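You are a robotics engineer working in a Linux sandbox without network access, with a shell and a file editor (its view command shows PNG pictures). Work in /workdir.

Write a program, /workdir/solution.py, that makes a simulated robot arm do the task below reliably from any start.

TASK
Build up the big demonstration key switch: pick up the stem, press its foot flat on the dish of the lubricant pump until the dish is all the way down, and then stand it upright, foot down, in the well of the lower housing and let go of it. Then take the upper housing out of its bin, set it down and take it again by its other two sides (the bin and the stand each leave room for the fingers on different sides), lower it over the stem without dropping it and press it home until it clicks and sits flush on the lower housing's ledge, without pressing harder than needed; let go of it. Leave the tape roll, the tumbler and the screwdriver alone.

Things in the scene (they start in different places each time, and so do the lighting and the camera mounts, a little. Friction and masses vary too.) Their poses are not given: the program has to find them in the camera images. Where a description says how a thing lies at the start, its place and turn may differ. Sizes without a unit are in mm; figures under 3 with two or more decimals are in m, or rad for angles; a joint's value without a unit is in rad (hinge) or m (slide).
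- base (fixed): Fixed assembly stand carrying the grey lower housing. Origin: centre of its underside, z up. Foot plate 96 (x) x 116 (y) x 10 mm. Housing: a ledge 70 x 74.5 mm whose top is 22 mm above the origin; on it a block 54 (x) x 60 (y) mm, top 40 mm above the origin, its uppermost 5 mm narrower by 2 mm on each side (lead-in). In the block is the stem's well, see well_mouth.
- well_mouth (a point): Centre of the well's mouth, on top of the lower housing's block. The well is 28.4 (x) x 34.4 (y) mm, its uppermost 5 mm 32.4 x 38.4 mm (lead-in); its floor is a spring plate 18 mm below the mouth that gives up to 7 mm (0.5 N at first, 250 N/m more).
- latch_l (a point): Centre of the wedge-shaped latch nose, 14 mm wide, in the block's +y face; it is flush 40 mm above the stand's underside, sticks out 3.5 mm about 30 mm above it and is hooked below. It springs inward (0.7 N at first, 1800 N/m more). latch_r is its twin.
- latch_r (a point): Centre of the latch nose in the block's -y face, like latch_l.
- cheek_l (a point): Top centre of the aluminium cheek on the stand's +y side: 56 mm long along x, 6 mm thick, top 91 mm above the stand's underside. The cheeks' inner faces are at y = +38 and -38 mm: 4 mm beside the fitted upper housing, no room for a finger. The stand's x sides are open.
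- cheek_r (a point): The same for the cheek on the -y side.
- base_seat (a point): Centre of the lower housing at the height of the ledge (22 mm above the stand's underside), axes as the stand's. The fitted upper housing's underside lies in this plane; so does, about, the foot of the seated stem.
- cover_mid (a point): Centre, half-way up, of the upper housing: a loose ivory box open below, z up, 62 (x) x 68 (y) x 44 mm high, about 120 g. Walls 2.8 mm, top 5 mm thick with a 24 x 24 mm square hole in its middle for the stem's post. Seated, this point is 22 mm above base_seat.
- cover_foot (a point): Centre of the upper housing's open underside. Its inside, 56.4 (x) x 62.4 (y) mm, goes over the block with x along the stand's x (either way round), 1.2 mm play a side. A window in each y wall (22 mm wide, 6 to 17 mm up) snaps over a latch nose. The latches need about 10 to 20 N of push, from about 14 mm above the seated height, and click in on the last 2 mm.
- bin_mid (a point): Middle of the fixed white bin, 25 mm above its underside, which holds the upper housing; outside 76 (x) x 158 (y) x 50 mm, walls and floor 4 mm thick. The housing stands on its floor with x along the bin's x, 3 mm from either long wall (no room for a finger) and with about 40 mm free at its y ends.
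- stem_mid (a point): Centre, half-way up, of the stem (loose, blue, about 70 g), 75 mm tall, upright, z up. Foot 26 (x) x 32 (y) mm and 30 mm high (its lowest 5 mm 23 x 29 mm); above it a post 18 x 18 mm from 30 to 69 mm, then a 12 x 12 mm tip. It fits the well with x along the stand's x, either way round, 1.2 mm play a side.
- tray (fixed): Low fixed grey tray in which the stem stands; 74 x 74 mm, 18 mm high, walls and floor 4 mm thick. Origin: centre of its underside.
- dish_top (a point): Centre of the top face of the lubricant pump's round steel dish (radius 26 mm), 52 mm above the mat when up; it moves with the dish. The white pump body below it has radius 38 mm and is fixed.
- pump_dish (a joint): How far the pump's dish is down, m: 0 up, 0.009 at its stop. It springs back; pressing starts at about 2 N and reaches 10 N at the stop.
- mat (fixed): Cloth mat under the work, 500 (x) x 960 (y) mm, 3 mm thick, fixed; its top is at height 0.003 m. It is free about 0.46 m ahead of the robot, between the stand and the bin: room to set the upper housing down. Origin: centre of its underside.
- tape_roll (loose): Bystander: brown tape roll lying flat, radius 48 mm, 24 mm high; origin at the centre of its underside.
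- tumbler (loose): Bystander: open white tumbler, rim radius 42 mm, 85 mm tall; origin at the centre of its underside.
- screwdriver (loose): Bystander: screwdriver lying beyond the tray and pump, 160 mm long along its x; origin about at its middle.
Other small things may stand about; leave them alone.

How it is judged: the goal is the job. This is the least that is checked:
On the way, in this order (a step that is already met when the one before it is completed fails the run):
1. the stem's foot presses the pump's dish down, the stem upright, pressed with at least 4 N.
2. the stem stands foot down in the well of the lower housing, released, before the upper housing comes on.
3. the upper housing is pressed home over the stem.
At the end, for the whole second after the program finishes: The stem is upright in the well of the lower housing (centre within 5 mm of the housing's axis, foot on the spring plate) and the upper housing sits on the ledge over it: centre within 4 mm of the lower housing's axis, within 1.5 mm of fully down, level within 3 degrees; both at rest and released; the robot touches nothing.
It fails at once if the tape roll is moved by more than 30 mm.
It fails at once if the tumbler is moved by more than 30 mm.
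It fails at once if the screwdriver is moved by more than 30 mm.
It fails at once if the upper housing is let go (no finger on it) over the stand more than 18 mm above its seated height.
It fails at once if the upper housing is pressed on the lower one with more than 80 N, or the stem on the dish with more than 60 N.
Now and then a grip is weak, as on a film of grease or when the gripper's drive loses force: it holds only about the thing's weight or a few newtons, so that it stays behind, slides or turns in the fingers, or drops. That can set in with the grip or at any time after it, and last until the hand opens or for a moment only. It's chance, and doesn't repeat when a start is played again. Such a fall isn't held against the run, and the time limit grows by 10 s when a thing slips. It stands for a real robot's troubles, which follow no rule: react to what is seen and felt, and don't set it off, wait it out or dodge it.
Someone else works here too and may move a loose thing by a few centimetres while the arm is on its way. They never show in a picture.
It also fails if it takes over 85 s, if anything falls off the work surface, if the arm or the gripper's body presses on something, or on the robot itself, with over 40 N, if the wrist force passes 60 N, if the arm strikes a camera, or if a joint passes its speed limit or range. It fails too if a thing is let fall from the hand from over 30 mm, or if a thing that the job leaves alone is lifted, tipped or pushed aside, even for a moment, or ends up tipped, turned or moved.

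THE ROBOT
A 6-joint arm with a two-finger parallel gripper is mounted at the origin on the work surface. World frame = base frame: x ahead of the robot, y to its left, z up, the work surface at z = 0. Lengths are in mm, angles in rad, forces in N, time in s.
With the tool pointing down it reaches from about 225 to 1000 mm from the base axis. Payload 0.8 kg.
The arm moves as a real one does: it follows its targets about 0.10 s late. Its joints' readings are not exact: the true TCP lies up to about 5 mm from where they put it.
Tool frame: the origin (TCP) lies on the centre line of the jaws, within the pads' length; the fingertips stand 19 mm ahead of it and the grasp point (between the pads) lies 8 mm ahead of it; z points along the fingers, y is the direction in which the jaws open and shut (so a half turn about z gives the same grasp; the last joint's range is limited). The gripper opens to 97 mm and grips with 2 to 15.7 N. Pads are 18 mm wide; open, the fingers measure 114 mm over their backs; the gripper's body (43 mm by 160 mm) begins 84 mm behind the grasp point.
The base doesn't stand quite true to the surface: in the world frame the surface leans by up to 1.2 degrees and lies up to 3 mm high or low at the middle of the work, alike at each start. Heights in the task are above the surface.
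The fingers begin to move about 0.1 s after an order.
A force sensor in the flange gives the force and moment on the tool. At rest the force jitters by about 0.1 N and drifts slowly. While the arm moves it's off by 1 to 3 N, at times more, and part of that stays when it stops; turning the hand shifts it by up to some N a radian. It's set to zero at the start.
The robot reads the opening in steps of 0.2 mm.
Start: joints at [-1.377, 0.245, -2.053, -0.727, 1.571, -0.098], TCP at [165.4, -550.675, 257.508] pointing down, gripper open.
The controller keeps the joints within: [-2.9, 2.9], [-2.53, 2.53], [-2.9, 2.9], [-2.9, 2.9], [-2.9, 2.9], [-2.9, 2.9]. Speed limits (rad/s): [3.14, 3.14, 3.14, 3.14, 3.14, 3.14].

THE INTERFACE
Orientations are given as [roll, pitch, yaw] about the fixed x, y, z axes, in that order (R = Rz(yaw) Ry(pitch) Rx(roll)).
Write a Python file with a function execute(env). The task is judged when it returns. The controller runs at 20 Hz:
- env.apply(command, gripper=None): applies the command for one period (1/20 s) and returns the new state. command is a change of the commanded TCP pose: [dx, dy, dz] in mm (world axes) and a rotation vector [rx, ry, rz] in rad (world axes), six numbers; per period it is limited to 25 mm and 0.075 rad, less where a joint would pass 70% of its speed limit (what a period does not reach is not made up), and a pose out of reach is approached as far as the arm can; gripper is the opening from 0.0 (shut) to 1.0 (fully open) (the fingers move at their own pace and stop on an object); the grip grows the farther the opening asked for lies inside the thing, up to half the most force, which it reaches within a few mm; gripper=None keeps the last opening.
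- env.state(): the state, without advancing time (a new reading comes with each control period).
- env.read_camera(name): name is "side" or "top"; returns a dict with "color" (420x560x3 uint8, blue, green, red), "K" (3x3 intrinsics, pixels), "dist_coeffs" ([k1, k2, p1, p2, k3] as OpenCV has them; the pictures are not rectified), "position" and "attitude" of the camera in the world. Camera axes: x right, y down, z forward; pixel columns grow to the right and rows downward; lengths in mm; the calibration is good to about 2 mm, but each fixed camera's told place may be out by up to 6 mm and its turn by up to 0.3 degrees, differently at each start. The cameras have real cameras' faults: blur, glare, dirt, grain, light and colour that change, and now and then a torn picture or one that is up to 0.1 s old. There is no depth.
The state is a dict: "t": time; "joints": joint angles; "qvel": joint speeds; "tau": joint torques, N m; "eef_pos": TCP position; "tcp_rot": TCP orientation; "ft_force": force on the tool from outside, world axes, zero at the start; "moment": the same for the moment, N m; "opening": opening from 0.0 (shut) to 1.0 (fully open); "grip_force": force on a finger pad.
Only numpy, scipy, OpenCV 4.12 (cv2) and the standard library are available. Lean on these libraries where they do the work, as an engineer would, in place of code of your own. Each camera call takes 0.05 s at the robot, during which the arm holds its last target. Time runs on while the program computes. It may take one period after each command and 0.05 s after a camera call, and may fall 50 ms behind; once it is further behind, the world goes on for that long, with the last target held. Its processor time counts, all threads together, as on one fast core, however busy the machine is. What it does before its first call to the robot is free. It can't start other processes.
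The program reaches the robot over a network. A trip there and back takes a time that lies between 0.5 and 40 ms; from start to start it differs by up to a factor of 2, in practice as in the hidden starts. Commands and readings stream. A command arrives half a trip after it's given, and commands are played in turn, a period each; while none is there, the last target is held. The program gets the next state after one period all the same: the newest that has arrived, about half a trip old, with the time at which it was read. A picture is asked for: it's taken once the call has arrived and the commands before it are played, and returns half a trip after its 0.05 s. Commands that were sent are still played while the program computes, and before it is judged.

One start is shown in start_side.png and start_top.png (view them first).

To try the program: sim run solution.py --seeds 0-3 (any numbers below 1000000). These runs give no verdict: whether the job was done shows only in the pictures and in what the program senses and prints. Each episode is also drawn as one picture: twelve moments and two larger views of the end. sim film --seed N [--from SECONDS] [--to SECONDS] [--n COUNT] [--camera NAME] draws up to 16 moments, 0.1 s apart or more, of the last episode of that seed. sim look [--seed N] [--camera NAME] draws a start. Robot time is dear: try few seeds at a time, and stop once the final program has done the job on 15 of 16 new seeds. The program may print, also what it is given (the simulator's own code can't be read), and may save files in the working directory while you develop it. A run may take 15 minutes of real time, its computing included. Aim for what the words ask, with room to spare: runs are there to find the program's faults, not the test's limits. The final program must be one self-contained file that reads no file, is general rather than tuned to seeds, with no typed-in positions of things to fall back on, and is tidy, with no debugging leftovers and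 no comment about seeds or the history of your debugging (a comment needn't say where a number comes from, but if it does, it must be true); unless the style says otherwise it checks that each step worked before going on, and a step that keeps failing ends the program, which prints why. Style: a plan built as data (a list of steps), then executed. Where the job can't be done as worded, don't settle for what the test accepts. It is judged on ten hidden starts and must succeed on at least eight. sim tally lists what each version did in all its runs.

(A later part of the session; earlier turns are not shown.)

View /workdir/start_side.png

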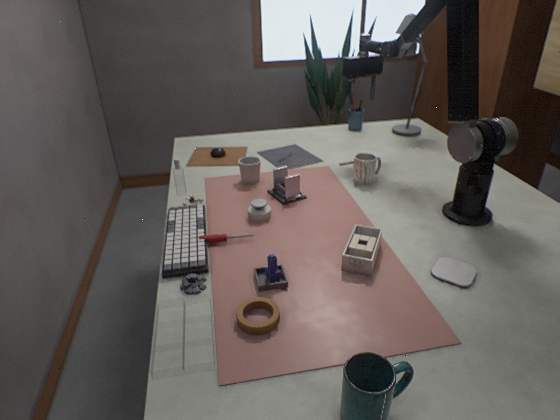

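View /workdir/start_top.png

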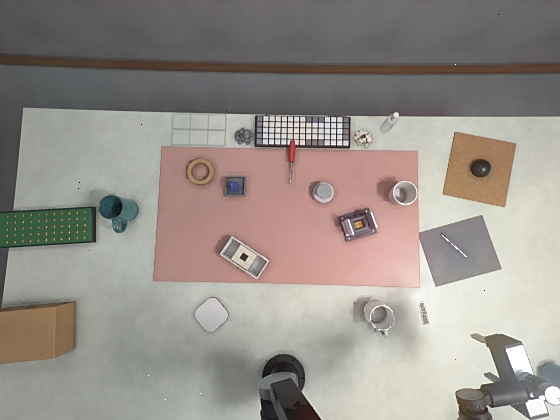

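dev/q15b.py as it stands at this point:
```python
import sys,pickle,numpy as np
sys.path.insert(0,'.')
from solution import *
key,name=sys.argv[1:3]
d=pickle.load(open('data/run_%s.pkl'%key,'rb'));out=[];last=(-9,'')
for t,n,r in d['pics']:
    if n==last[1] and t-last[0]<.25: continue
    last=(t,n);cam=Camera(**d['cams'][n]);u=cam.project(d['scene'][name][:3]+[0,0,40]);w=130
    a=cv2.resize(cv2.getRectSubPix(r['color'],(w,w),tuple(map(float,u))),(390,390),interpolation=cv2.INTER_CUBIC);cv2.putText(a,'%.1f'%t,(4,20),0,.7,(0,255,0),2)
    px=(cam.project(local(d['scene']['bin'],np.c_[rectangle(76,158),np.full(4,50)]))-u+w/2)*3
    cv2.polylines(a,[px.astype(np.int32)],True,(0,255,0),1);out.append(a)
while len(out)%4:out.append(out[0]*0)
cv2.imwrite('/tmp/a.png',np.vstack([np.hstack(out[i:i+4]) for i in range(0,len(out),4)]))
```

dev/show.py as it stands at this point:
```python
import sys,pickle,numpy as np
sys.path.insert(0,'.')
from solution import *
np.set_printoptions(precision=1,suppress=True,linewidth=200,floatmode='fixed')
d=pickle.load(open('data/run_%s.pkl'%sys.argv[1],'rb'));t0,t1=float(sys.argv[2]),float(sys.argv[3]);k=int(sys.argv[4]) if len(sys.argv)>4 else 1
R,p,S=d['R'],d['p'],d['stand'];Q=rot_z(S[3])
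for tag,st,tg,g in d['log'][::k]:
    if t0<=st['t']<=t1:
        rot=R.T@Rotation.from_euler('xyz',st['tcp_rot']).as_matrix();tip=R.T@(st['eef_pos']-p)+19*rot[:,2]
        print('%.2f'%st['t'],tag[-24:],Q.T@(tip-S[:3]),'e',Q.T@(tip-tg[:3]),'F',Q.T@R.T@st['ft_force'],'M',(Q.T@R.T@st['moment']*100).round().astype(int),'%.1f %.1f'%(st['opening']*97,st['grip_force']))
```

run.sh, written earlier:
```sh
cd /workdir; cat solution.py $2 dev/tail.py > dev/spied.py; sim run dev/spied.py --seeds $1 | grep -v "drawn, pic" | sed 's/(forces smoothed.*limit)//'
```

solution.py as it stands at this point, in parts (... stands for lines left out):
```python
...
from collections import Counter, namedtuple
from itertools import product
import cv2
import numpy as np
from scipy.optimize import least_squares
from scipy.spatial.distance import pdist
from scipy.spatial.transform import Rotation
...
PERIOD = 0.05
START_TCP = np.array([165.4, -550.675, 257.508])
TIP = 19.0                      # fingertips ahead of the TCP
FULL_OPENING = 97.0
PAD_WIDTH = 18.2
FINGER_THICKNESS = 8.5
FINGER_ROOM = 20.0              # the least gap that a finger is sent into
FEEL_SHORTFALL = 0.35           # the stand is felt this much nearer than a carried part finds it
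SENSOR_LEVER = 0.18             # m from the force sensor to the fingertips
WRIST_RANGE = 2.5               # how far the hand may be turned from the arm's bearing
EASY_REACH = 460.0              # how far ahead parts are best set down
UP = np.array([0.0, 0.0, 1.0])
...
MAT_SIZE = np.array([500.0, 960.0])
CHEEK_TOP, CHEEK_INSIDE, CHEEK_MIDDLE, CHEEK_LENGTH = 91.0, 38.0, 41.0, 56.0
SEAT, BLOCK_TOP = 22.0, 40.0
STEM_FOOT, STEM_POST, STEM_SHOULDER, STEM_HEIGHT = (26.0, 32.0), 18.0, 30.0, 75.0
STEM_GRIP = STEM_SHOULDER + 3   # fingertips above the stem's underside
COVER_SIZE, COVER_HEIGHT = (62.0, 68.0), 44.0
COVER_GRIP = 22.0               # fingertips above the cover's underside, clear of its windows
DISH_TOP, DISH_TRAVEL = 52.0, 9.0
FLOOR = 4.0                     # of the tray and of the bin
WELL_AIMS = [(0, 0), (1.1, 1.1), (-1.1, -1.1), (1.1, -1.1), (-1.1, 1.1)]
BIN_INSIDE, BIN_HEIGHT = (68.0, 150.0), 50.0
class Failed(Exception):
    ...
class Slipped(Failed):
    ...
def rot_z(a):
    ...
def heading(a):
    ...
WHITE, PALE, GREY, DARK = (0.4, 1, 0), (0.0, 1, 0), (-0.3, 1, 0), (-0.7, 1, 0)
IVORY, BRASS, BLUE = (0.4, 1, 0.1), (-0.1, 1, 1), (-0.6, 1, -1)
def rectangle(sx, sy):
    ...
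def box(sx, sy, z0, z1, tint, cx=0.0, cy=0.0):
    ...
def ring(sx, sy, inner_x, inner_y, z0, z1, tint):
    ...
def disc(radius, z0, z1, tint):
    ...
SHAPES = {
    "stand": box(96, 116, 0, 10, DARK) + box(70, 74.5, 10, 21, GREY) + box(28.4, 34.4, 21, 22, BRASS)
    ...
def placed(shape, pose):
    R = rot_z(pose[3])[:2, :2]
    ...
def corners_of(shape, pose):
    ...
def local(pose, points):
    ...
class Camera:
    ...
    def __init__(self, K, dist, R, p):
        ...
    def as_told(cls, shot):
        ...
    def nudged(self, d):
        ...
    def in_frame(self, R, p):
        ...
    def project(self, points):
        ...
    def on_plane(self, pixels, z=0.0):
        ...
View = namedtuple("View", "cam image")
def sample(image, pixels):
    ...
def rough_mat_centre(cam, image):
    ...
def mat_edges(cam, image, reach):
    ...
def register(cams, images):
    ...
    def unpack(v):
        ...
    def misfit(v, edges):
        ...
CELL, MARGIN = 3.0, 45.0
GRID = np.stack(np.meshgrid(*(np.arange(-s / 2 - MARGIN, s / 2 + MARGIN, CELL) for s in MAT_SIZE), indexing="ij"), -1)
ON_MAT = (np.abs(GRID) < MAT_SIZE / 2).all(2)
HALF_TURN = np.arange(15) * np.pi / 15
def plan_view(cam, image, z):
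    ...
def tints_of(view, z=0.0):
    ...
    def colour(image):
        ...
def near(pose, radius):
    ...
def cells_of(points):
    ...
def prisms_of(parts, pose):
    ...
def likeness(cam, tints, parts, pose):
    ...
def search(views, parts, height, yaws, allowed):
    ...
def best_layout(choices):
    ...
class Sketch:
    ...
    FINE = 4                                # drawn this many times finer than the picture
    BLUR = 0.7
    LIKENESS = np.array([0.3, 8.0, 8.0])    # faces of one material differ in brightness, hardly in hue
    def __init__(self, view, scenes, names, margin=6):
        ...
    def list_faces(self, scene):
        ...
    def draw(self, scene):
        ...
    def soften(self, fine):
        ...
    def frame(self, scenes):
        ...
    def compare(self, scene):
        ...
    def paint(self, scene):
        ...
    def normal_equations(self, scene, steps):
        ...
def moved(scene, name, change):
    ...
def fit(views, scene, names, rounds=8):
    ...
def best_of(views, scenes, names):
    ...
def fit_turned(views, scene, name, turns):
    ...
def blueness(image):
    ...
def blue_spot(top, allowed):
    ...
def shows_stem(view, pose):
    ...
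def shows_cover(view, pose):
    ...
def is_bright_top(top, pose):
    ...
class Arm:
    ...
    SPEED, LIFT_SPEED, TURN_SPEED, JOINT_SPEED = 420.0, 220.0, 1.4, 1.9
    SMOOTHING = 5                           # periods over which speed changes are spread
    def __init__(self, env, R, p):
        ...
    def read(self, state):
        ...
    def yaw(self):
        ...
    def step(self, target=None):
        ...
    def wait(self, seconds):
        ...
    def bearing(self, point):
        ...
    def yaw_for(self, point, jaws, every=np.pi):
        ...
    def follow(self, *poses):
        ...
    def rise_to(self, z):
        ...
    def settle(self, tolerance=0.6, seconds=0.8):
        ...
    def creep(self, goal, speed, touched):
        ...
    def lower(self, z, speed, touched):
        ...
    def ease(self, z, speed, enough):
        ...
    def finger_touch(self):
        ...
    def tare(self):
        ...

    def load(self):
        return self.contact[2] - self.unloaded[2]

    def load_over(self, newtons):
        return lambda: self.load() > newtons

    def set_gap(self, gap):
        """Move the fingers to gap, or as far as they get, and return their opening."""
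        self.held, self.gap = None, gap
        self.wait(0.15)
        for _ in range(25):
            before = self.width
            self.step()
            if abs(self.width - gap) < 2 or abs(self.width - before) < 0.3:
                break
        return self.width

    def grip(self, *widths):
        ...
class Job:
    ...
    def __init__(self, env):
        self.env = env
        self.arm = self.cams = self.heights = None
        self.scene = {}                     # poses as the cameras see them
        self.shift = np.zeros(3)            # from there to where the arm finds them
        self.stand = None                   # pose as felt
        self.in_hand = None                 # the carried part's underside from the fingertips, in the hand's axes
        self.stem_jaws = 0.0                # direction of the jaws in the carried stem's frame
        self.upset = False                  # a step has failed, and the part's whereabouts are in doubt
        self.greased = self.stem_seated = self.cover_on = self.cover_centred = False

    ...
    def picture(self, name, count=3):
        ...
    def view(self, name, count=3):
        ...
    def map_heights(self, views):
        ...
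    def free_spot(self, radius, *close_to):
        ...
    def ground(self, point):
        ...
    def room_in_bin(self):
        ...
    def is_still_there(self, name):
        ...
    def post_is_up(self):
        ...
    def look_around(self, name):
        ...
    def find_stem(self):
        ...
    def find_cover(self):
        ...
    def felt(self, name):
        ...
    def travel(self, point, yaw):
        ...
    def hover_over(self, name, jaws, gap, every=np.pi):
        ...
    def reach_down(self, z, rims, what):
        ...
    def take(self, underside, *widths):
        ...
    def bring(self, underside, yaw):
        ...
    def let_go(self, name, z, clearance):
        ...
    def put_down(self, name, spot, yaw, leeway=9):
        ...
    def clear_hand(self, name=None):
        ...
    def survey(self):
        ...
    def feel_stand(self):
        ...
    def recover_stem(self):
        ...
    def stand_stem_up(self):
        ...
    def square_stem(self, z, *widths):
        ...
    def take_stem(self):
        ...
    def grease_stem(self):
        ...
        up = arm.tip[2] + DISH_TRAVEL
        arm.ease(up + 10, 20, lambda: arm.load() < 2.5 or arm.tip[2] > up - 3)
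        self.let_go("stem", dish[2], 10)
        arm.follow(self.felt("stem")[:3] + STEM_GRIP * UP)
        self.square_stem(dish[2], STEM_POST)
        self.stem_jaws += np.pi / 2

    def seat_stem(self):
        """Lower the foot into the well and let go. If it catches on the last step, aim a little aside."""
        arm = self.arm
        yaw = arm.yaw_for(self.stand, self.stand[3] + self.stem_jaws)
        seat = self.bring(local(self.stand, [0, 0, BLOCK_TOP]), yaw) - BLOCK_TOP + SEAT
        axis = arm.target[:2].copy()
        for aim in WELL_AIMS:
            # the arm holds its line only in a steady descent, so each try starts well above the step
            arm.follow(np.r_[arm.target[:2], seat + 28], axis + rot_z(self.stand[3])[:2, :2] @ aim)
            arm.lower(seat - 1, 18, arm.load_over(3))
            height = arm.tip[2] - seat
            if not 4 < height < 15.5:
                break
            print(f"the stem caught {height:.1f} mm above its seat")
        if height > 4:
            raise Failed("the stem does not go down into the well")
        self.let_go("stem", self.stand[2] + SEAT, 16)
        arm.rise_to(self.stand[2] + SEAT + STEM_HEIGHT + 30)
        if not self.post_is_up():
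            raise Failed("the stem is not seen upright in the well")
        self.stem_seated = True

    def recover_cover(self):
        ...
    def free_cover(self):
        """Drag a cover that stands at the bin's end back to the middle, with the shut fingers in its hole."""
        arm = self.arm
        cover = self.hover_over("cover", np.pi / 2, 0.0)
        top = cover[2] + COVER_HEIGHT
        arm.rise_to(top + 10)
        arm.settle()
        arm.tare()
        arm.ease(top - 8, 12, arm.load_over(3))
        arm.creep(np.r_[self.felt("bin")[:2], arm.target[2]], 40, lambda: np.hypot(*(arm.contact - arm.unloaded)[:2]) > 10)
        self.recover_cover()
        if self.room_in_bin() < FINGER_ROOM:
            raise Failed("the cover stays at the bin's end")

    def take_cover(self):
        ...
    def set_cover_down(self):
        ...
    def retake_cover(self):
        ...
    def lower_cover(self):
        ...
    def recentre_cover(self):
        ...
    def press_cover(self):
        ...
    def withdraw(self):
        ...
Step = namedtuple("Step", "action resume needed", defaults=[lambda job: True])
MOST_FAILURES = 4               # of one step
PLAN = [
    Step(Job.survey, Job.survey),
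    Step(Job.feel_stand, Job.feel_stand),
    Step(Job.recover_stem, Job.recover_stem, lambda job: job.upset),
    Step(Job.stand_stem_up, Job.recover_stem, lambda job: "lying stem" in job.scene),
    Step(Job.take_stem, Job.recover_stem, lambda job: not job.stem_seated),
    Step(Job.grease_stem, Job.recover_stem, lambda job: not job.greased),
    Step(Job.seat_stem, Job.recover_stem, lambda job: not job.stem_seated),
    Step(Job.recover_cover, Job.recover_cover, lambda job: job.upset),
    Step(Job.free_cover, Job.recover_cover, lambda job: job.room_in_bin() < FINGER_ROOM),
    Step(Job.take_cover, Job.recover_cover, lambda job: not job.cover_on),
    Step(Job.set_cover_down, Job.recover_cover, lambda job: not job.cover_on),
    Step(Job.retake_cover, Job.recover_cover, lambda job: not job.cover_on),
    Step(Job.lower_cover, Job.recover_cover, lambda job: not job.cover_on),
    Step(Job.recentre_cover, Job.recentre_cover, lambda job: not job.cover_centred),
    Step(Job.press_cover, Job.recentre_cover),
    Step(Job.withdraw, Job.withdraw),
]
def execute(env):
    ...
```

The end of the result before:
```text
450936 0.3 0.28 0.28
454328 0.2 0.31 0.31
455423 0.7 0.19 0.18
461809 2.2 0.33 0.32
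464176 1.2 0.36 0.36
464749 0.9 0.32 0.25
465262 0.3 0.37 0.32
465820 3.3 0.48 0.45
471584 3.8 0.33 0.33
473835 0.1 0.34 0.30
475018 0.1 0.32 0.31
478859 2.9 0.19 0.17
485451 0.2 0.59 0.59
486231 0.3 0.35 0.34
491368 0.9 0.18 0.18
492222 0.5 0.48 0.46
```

```bash
cd /workdir && cat > dev/injlib.py <<'E'

def inject(name, fn):
    i=[s.action.__name__ for s in PLAN].index(name); orig=PLAN[i].action; state={'done':False}
    def act(job):
        if not state['done']:
            state['done']=True; print('%.1f inject'%job.env.state()['t'],fn.__name__); fn(job); print('%.1f injected'%job.env.state()['t'])
        orig(job)
    act.__name__=name; PLAN[i]=PLAN[i]._replace(action=act)
def topple(job):
    arm=job.arm; spot=job.free_spot(70,'pump'); job.bring(spot+15*UP,arm.yaw)
    arm.follow(np.r_[arm.target[:2],spot[2]+52,arm.yaw,0.8]); arm.held=None; arm.gap=50; arm.wait(.8); arm.follow(np.r_[arm.target[:2],120,arm.yaw,0]); arm.set_gap(0); raise Slipped('injected')
def offaim(job):
    job.in_hand=job.in_hand+[1.5,1.5,0]
def shove_cover(job):
    arm=job.arm; cover=job.hover_over('cover',np.pi/2,0.0); top=cover[2]+44; arm.rise_to(top+10); arm.settle(); arm.tare(); arm.ease(top-8,12,arm.load_over(3))
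    print('depth',top-arm.tip[2]); arm.creep(arm.target[:3]+34*heading(cover[3]+np.pi/2),40,lambda:False); arm.rise_to(130)
def leave_on(job):
    job.cover_on=job.cover_centred=False; job.arm.follow(job.arm.target[:3]+[0,0,40]); raise Slipped('injected')
def move_stem(job):
    keep=job.scene['stem'].copy(); Job.take_stem(job); arm=job.arm
    job.put_down('stem',local(job.felt('tray'),[12,12,4]),arm.yaw+0.3); arm.rise_to(130); job.scene['stem']=keep
def drop_cover(job):
    arm=job.arm; spot=job.free_spot(72,'bin'); job.bring(spot+10*UP,arm.yaw+0.6); arm.held=None; arm.gap=90; arm.wait(.6); arm.rise_to(110); arm.set_gap(0); raise Slipped('injected')
E
(cat dev/injlib.py; echo "inject('grease_stem',topple)") > dev/injA.py
(cat dev/injlib.py; echo "inject('take_cover',shove_cover); inject('press_cover',leave_on)") > dev/injB.py
(cat dev/injlib.py; echo "inject('take_stem',move_stem); inject('seat_stem',offaim); inject('set_cover_down',drop_cover)") > dev/injC.py
sh dev/run.sh 15 dev/injA.py; sh dev/run.sh 19 dev/injB.py; sh dev/run.sh 20 dev/injC.py
```

```text
seed 15: ran (84.94 s, 1.71 s of it while the program computed)
  peaks : {'wrist_N': 16.9, 'joint_speed': 0.55}
  printed:
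    16.8 inject topple
    21.4 s: grease stem failed: injected
    83.6 s: the switch is assembled
    log 461809 shift [ 5.2 -1.4  3.2]
1 run
seed 19: ran (53.23 s, 3.76 s of it while the program computed)
  peaks : {'wrist_N': 18.79, 'joint_speed': 0.48}
  printed:
    29.6 inject shove_cover
    depth 6.959571571346572
    35.2 injected
    35.7 s: take cover failed: the cover is not where it was
    46.0 s: free cover failed: the cover is not seen standing upright
    47.5 s: recover cover failed: the cover is not seen standing upright
    48.9 s: recover cover failed: the cover is not seen standing upright
    50.4 s: recover cover failed: the cover is not seen standing upright
    51.9 s: recover cover failed: the cover is not seen standing upright
    giving up: recover cover keeps failing
    log 487887 shift [-4.4 -2.8  4.5]
1 run
seed 20: ran (100.3 s, 2.61 s of it while the program computed)
  peaks : {'wrist_N': 17.72, 'joint_speed': 0.6}
  printed:
    8.2 inject move_stem
    18.6 injected
    19.3 s: take stem failed: the stem is not where it was
    38.6 inject offaim
    38.6 injected
    the stem caught 9.7 mm above its seat
    the stem caught 9.6 mm above its seat
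    the stem caught 14.5 mm above its seat
    the stem caught 14.3 mm above its seat
    the stem caught 8.6 mm above its seat
    48.7 s: seat stem failed: the stem does not go down into the well
    73.6 inject drop_cover
    77.7 s: set cover down failed: injected
    98.9 s: the switch is assembled
    log 486774 shift [-1.5  1.6  0.4]
1 run
```

```bash
cd /workdir && ls -t pics | head -5; cat > dev/steps.py <<'E'
import sys,pickle
d=pickle.load(open('data/run_%s.pkl'%sys.argv[1],'rb'));last=''
k=int(sys.argv[2]) if len(sys.argv)>2 else 1
for tag,st,tg,g in d['log']:
    n='/'.join([x for x in tag.split('/') if x!='act'][:k])
    if n!=last: print('%.1f %s'%(st['t'],n),end=' | ');last=n
print()
E
for k in 461809 487887 486774; do python3 dev/steps.py $k; done; python3 dev/q15b.py 487887 bin
```

View /tmp/a.png

```text
film_76_20.png
film_75_19.png
film_74_15.png
part_1_15.png
film_73_18.png
1.7 feel_stand | 9.4 take_stem | 16.9 topple | 21.5 recover_stem | 24.1 stand_stem_up | 38.5 take_stem | 44.7 grease_stem | 54.0 seat_stem | 60.6 take_cover | 64.9 set_cover_down | 69.5 retake_cover | 72.9 lower_cover | 79.9 press_cover | 82.9 withdraw | 
1.7 feel_stand | 8.0 take_stem | 14.8 grease_stem | 24.2 seat_stem | 29.7 shove_cover | 35.3 take_cover | 35.8 recover_cover | 38.4 free_cover | 46.1 recover_cover | 
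1.7 feel_stand | 8.3 move_stem | 18.7 take_stem | 19.4 recover_stem | 22.2 take_stem | 29.2 grease_stem | 38.7 seat_stem | 48.7 recover_stem | 57.2 take_stem | 63.9 seat_stem | 69.2 take_cover | 73.7 drop_cover | 77.8 recover_cover | 80.3 take_cover | 84.0 set_cover_down | 86.7 retake_cover | 90.2 lower_cover | 95.3 press_cover | 98.2 withdraw |
```

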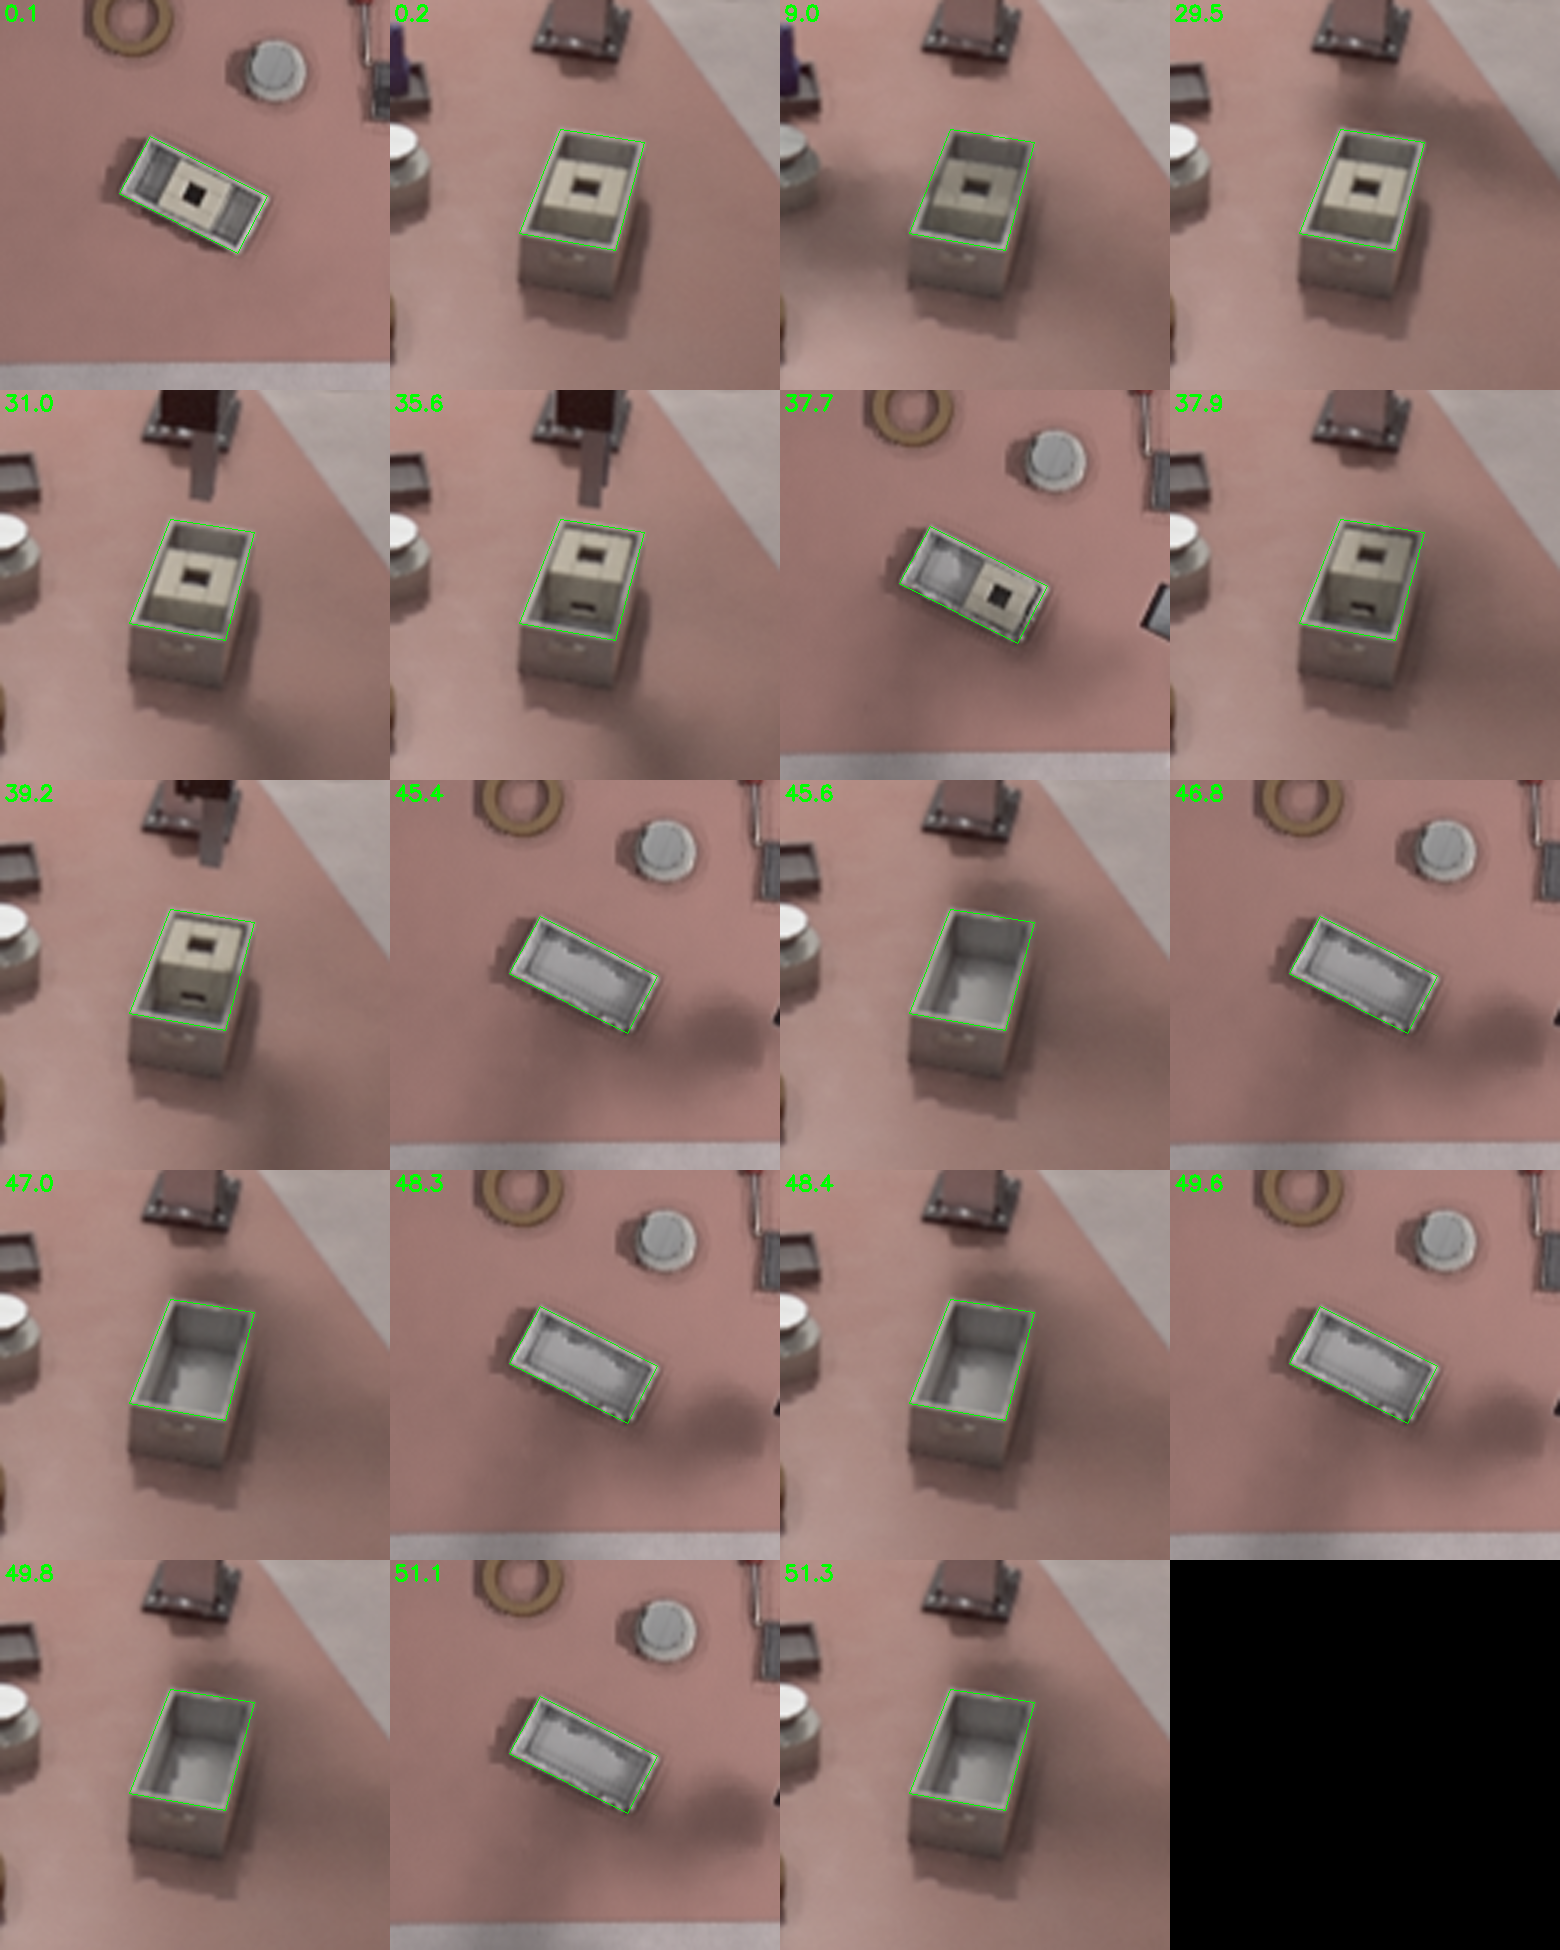

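```bash
cd /workdir && python3 dev/show.py 486774 41.5 48.8 2; sim film --seed 15 --from 19 --to 44 --n 16 --camera side
```

```text
41.51 ct/seat_stem/lower/creep [-1.1 -2.0 81.4] e [ 0.3 -0.5  2.1] F [-6.5 -6.7 -0.4] M [-9  7 -8] 18.0 7.8
41.61 ct/seat_stem/lower/creep [-1.3 -1.7 79.4] e [ 0.1 -0.2  1.8] F [-6.0 -6.6 -0.6] M [-9  7 -7] 18.0 7.8
41.71 ct/seat_stem/lower/creep [-1.5 -1.5 77.4] e [-0.1 -0.0  1.6] F [-6.2 -6.9 -0.8] M [-8  7 -7] 18.0 7.8
41.81 ct/seat_stem/lower/creep [-1.4 -1.5 75.6] e [-0.0 -0.0  1.6] F [-6.6 -7.4 -0.2] M [-9  6 -8] 18.0 7.8
41.91 ct/seat_stem/lower/creep [-1.4 -1.5 73.8] e [-0.0 -0.0  1.5] F [-6.1 -7.9 -0.3] M [-10   7  -8] 18.0 7.9
42.01 ct/seat_stem/lower/creep [-1.4 -1.5 72.1] e [-0.0 -0.0  1.5] F [-6.6 -7.5 -0.0] M [-10   7  -8] 18.0 7.8
42.11 ct/seat_stem/lower/creep [-1.4 -1.5 70.3] e [ 0.0 -0.0  1.5] F [-6.6 -7.1 -0.6] M [-10   7  -8] 18.0 7.9
42.21 ct/seat_stem/lower/creep [-1.4 -1.5 68.5] e [ 0.0 -0.0  1.5] F [-6.3 -8.0  0.1] M [-10   7  -8] 18.0 7.9
42.31 ct/seat_stem/lower/creep [-1.4 -1.5 66.8] e [ 0.0 -0.0  1.5] F [-7.0 -7.2 -0.5] M [-9  7 -8] 18.0 7.9
42.41 ct/seat_stem/lower/creep [-0.9 -1.8 65.6] e [ 0.5 -0.3  2.1] F [-6.9 -3.8  8.4] M [52 28 -9] 18.0 7.8
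42.51 act/seat_stem/follow [-0.6 -2.1 65.4] e [ 0.7 -0.6 -2.9] F [-6.6 -4.0  9.5] M [53 15 -7] 18.0 7.8
42.61 act/seat_stem/follow [-2.1 -0.8 65.5] e [-0.7  0.7 -9.7] F [-6.1 -6.2 -0.2] M [-8  4 -9] 18.0 7.8
42.71 act/seat_stem/follow [-3.3  0.6 70.3] e [ -2.1   1.9 -11.7] F [-5.1 -6.8 -1.5] M [ -9 -26  -8] 18.0 7.9
42.81 act/seat_stem/follow [-3.8  1.0 77.8] e [-3.1  1.8 -5.9] F [-6.0 -7.4 -1.2] M [-7  6 -7] 18.0 7.8
42.91 act/seat_stem/follow [-3.6  0.8 81.4] e [-3.3  1.2 -2.3] F [-6.2 -7.3 -0.4] M [-9  6 -8] 18.0 7.8
43.01 ct/seat_stem/lower/creep [-2.6  0.2 82.2] e [-2.3  0.6  0.2] F [-6.3 -7.3 -0.8] M [-9  6 -8] 18.0 7.8
43.11 ct/seat_stem/lower/creep [-1.8 -0.1 82.6] e [-1.5  0.3  2.4] F [-6.3 -7.5 -0.4] M [-8  7 -8] 18.0 7.8
43.21 ct/seat_stem/lower/creep [-0.7 -0.8 82.9] e [-0.4 -0.4  4.5] F [-6.7 -7.2 -0.5] M [-9  6 -9] 18.0 7.8
43.31 ct/seat_stem/lower/creep [-0.3 -0.9 80.7] e [-0.0 -0.5  4.0] F [-7.9 -6.9  0.6] M [-9  8 -9] 18.0 7.8
43.41 ct/seat_stem/lower/creep [-0.1 -0.8 78.0] e [ 0.2 -0.4  3.0] F [-7.1 -7.0 -0.6] M [-9  7 -8] 18.0 7.8
43.51 ct/seat_stem/lower/creep [ 0.0 -0.9 75.6] e [ 0.3 -0.5  2.4] F [-6.0 -6.8  0.2] M [-9  7 -8] 18.0 7.9
43.61 ct/seat_stem/lower/creep [ 0.2 -1.1 73.6] e [ 0.5 -0.7  2.2] F [-6.1 -7.7 -0.3] M [-9  7 -8] 18.0 7.9
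43.71 ct/seat_stem/lower/creep [ 0.4 -1.3 71.8] e [ 0.7 -0.9  2.2] F [-6.5 -7.4 -0.6] M [-7  6 -9] 18.0 7.9
43.81 ct/seat_stem/lower/creep [ 0.6 -1.5 70.2] e [ 0.9 -1.1  2.3] F [-6.1 -7.1 -0.5] M [-8  7 -8] 18.0 7.9
43.91 ct/seat_stem/lower/creep [ 0.8 -1.7 68.5] e [ 1.1 -1.3  2.4] F [-6.6 -6.8 -0.1] M [-9  7 -8] 18.0 7.8
44.01 ct/seat_stem/lower/creep [ 1.0 -1.9 66.9] e [ 1.3 -1.5  2.5] F [-6.5 -7.4  0.3] M [-9  7 -8] 18.0 7.8
44.11 ct/seat_stem/lower/creep [ 1.4 -2.3 65.5] e [ 1.7 -1.9  2.9] F [-6.7 -5.8  5.5] M [14 21 -9] 18.0 7.9
44.21 act/seat_stem/follow [ 1.9 -2.5 65.3] e [ 2.2 -2.1 -2.9] F [-5.8 -5.7  7.3] M [19  2 -5] 18.0 7.9
44.31 act/seat_stem/follow [ 0.1 -0.7 65.6] e [ 0.4 -0.3 -9.5] F [-6.5 -6.8 -1.7] M [-5 10 -7] 18.0 7.8
44.41 act/seat_stem/follow [-0.8  0.3 71.6] e [ -0.0   1.1 -10.4] F [-6.1 -8.0 -0.8] M [-8  7 -8] 18.0 7.8
44.51 act/seat_stem/follow [-1.1  0.6 79.4] e [ 0.5  2.3 -4.3] F [-6.8 -7.3 -0.2] M [-8  7 -8] 18.0 7.8
44.61 act/seat_stem/follow [-1.0  0.5 82.8] e [ 1.5  3.1 -0.9] F [-6.2 -6.8 -0.1] M [-8  7 -8] 18.0 7.8
44.71 ct/seat_stem/lower/creep [-1.2  0.4 82.9] e [1.3 3.0 1.0] F [-6.4 -7.2 -0.8] M [-9  6 -8] 18.0 7.8
44.81 ct/seat_stem/lower/creep [-1.5 -0.3 83.1] e [1.0 2.3 2.9] F [-6.9 -7.4 -0.6] M [-7  7 -8] 18.0 7.8
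44.91 ct/seat_stem/lower/creep [-1.3 -1.7 83.1] e [1.2 0.9 4.7] F [-6.8 -7.4 -0.6] M [-9  8 -9] 18.0 7.8
45.01 ct/seat_stem/lower/creep [-1.6 -2.3 80.7] e [0.9 0.3 4.0] F [-6.9 -7.0 -0.7] M [-9  7 -9] 18.0 7.8
45.11 ct/seat_stem/lower/creep [-1.8 -2.7 78.0] e [ 0.7 -0.1  3.1] F [-6.6 -7.5  0.1] M [-10   7  -8] 18.0 7.8
45.21 ct/seat_stem/lower/creep [-1.8 -3.1 75.7] e [ 0.7 -0.5  2.5] F [-6.0 -7.1 -0.1] M [-10   7  -8] 18.0 7.8
45.31 ct/seat_stem/lower/creep [-1.7 -3.3 73.7] e [ 0.8 -0.7  2.3] F [-6.6 -7.2  0.0] M [-10   7  -9] 18.0 7.8
45.41 ct/seat_stem/lower/creep [-1.6 -3.6 72.0] e [ 0.9 -1.0  2.3] F [-6.3 -7.7 -0.1] M [-10   7  -8] 18.0 7.8
45.51 ct/seat_stem/lower/creep [-1.3 -3.8 70.4] e [ 1.2 -1.2  2.5] F [-7.0 -5.2  5.5] M [ 24  20 -10] 18.0 7.9
45.61 act/seat_stem/follow [-0.9 -4.0 70.2] e [ 1.6 -1.4 -2.4] F [-6.4 -3.8  8.4] M [57 11 -8] 18.0 7.9
45.71 act/seat_stem/follow [-2.1 -3.0 70.2] e [ 0.4 -0.4 -7.3] F [-6.5 -7.4  0.1] M [-18  -1  -7] 18.0 7.8
45.81 act/seat_stem/follow [-3.3 -1.6 73.4] e [-1.2  1.0 -9.1] F [-5.9 -6.6 -0.9] M [-9  5 -7] 18.0 7.8
45.91 act/seat_stem/follow [-3.6 -1.3 78.9] e [-2.5  1.3 -4.8] F [-6.4 -7.4 -1.2] M [-8  6 -7] 18.0 7.8
46.01 act/seat_stem/follow [-3.7 -1.2 81.3] e [-3.4  1.4 -2.4] F [-6.4 -6.7 -0.5] M [-8  6 -8] 18.0 7.8
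46.11 ct/seat_stem/lower/creep [-3.5 -1.5 81.6] e [-3.2  1.1 -0.4] F [-6.5 -7.1 -0.8] M [-8  6 -9] 18.0 7.8
46.21 ct/seat_stem/lower/creep [-2.7 -2.4 82.3] e [-2.4  0.2  2.1] F [-6.9 -6.5 -1.5] M [-7  6 -9] 18.0 7.8
46.31 ct/seat_stem/lower/creep [-1.6 -3.7 82.8] e [-1.3 -1.1  4.4] F [-6.7 -7.0 -0.2] M [-9  7 -8] 18.0 7.8
46.41 ct/seat_stem/lower/creep [-1.4 -3.9 80.6] e [-1.1 -1.3  4.0] F [-7.0 -6.7 -0.6] M [-10   9  -8] 18.0 7.8
46.51 ct/seat_stem/lower/creep [-0.9 -3.6 77.9] e [-0.6 -1.0  3.0] F [-6.7 -7.0 -0.6] M [-9  6 -8] 18.0 7.8
46.61 ct/seat_stem/lower/creep [-0.5 -3.3 75.5] e [-0.2 -0.7  2.4] F [-6.4 -6.8 -0.2] M [-9  7 -9] 18.0 7.8
46.71 ct/seat_stem/lower/creep [-0.1 -3.2 73.5] e [ 0.2 -0.6  2.1] F [-7.1 -8.0 -0.5] M [-9  7 -9] 18.0 7.8
46.81 ct/seat_stem/lower/creep [ 0.2 -3.3 71.7] e [ 0.5 -0.7  2.1] F [-7.0 -7.5 -0.6] M [-9  7 -9] 18.0 7.8
46.91 ct/seat_stem/lower/creep [ 0.6 -3.5 70.1] e [ 0.9 -0.9  2.2] F [-8.2 -5.0  6.0] M [ 31  33 -10] 18.0 7.9
47.01 act/seat_stem/follow [ 1.1 -3.8 70.0] e [ 1.4 -1.2 -2.4] F [-7.8 -4.8  7.5] M [ 28  34 -11] 18.0 7.8
47.11 act/seat_stem/follow [ 0.1 -2.8 70.0] e [ 0.4 -0.2 -7.4] F [-6.2 -8.2  0.9] M [-17  -3  -9] 18.0 7.8
47.21 act/seat_stem/follow [-1.1 -1.4 73.2] e [-0.4  0.8 -9.3] F [-6.4 -7.8 -0.9] M [-10   6  -8] 18.0 7.8
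47.31 act/seat_stem/follow [-1.1 -1.4 79.6] e [ 0.5 -0.2 -4.1] F [-6.4 -7.6 -0.5] M [-7  6 -8] 18.0 7.8
47.41 act/seat_stem/follow [-0.6 -2.0 83.5] e [ 1.9 -1.6 -0.2] F [-6.8 -7.2 -1.0] M [-8  7 -9] 18.0 7.8
47.51 ct/seat_stem/lower/creep [-0.5 -2.2 84.3] e [ 2.0 -1.8  2.4] F [-6.9 -7.4 -0.4] M [-9  9 -8] 18.0 7.8
47.61 ct/seat_stem/lower/creep [-0.5 -2.2 84.5] e [ 2.0 -1.8  4.3] F [-6.8 -7.4  0.2] M [-10   6  -8] 18.0 7.8
47.71 ct/seat_stem/lower/creep [-0.7 -2.0 84.2] e [ 1.8 -1.6  5.8] F [-6.6 -7.0  0.7] M [-9  8 -9] 18.0 7.8
47.81 ct/seat_stem/lower/creep [-1.2 -1.4 81.6] e [ 1.3 -1.0  5.0] F [-6.1 -6.9  0.1] M [-8  7 -8] 18.0 7.8
47.91 ct/seat_stem/lower/creep [-1.7 -0.8 78.4] e [ 0.8 -0.4  3.5] F [-6.9 -6.9 -0.1] M [-9  7 -8] 18.0 7.8
48.01 ct/seat_stem/lower/creep [-2.0 -0.5 75.7] e [ 0.5 -0.1  2.5] F [-6.4 -7.6 -0.5] M [-10   7  -7] 18.0 7.8
48.11 ct/seat_stem/lower/creep [-2.1 -0.3 73.4] e [0.4 0.1 2.0] F [-6.7 -7.0 -0.0] M [-9  7 -9] 18.0 7.8
48.21 ct/seat_stem/lower/creep [-2.2 -0.2 71.4] e [0.3 0.2 1.7] F [-6.4 -7.6 -0.5] M [-9  7 -8] 18.0 7.8
48.31 ct/seat_stem/lower/creep [-2.2 -0.2 69.5] e [0.3 0.2 1.6] F [-6.9 -7.5 -0.1] M [-9  6 -8] 18.0 7.8
48.41 ct/seat_stem/lower/creep [-2.2 -0.2 67.7] e [0.3 0.2 1.6] F [-7.6 -7.4 -0.7] M [-9  7 -9] 18.0 7.8
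48.51 ct/seat_stem/lower/creep [-2.2 -0.1 65.9] e [0.3 0.3 1.5] F [-6.7 -7.4 -0.1] M [-9  7 -9] 18.0 7.8
48.61 ct/seat_stem/lower/creep [-1.7 -0.4 64.7] e [ 0.8 -0.0  2.0] F [-5.1 -4.8  5.9] M [ 41  -2 -10] 18.0 7.9
48.71 ver_stem/clear_hand/wait [-1.4 -0.6 64.4] e [ 1.1 -0.2 -1.3] F [-5.1 -4.9  6.9] M [ 43 -19 -11] 18.0 7.9
picture: /workdir/pics/part_2_15.png
```

View /workdir/pics/part_2_15.png

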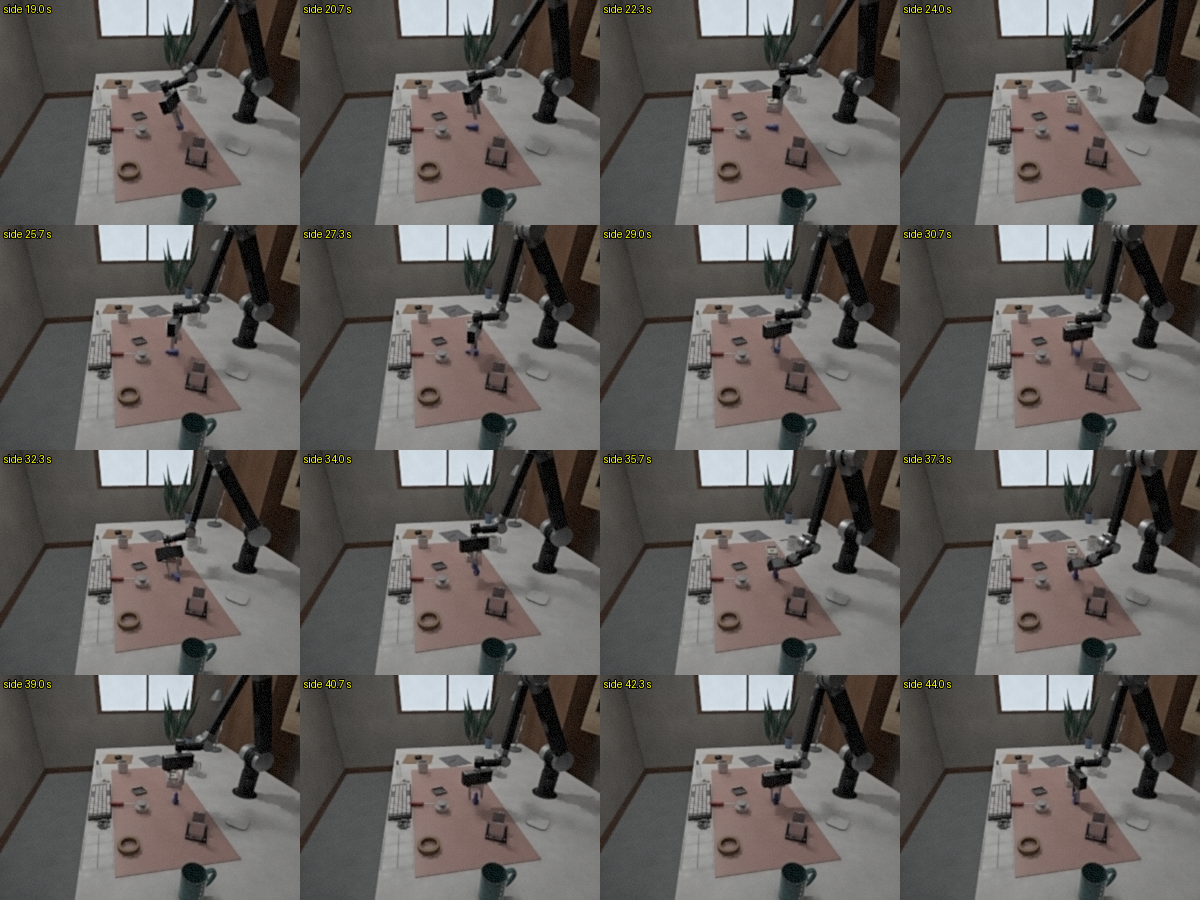

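```bash
cd /workdir && python3 - <<'E'
s=open('solution.py').read()
def rep(a,b,n=1):
    global s
    assert s.count(a)==n,(a,s.count(a))
    s=s.replace(a,b)
a=s.index("    def seat_stem");b=s.index('        self.let_go("stem", self.stand[2] + SEAT, 16)')
s=s[:a]+'''    def seat_stem(self):
        """Lower the foot into the well and let go. If it catches even after a fresh grip, aim a little aside."""
        arm = self.arm
        yaw = arm.yaw_for(self.stand, self.stand[3] + self.stem_jaws)
        for aim in WELL_AIMS if self.stem_caught else WELL_AIMS[:1]:
            # the arm holds its line only in a long, steady descent, so each try starts from the top
            seat = self.bring(local(self.stand, [*aim, BLOCK_TOP]), yaw) - BLOCK_TOP + SEAT
            arm.lower(seat - 1, 18, arm.load_over(3))
            height = arm.tip[2] - seat
            if height < 4:
                break
        else:
            self.stem_caught = True
            raise Failed(f"the stem caught {height:.1f} mm above its seat")
'''+s[b:]
rep("        self.greased = self.stem_seated = self.cover_on = self.cover_centred = False","        self.greased = self.stem_caught = self.stem_seated = False\n        self.cover_on = self.cover_centred = False")
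rep('''        arm.creep(np.r_[self.felt("bin")[:2], arm.target[2]], 40, lambda: np.hypot(*(arm.contact - arm.unloaded)[:2]) > 10)
        self.recover_cover()
''','''        arm.creep(np.r_[self.felt("bin")[:2], arm.target[2]], 40, arm.push_over(10))
        self.find_cover()
''')
rep('''    def set_gap(self, gap):''','''    def push_over(self, newtons):
        return lambda: np.linalg.norm((self.contact - self.unloaded)[:2]) > newtons

    def set_gap(self, gap):''')
open('solution.py','w').write(s)
E
cat >> dev/injlib.py <<'E'
def offstand(job):
    job.keep=job.stand.copy(); job.stand=job.stand+[1.5,-1.5,0,0]
def restore(job):
    job.stand=job.keep
def skip_grease(job): job.greased=True
E
(cat dev/injlib.py; echo "inject('take_cover',shove_cover); inject('press_cover',leave_on)") > dev/injB.py
(cat dev/injlib.py; echo "inject('seat_stem',offstand); inject('take_cover',restore)") > dev/injC.py
sh dev/run.sh 19 dev/injB.py; sh dev/run.sh 21 dev/injC.py
```

```text
seed 19: ran (32.9 s, 2.74 s of it while the program computed)
  peaks : {'wrist_N': 18.78, 'joint_speed': 0.48}
  printed:
    14.8 s: grease stem failed: the part has left the fingers
    19.0 s: take stem failed: the stem is not where it was
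    23.2 s: take stem failed: the stem is not where it was
    27.3 s: take stem failed: the stem is not where it was
    31.6 s: take stem failed: the stem is not where it was
    giving up: take stem keeps failing
    log 487887 shift [-4.4 -2.8  4.5]
1 run
seed 21: stopped at 85.00 s: out of time (85.0 s, 1.82 s of it while the program computed)
  peaks : {'wrist_N': 17.56, 'joint_speed': 0.45}
  printed:
    25.2 inject offstand
    25.2 injected
    29.3 s: seat stem failed: the stem caught 6.9 mm above its seat
    61.1 s: seat stem failed: the stem caught 7.6 mm above its seat
    log 486047 shift [ 4.3 -1.   3.9]
1 run
```

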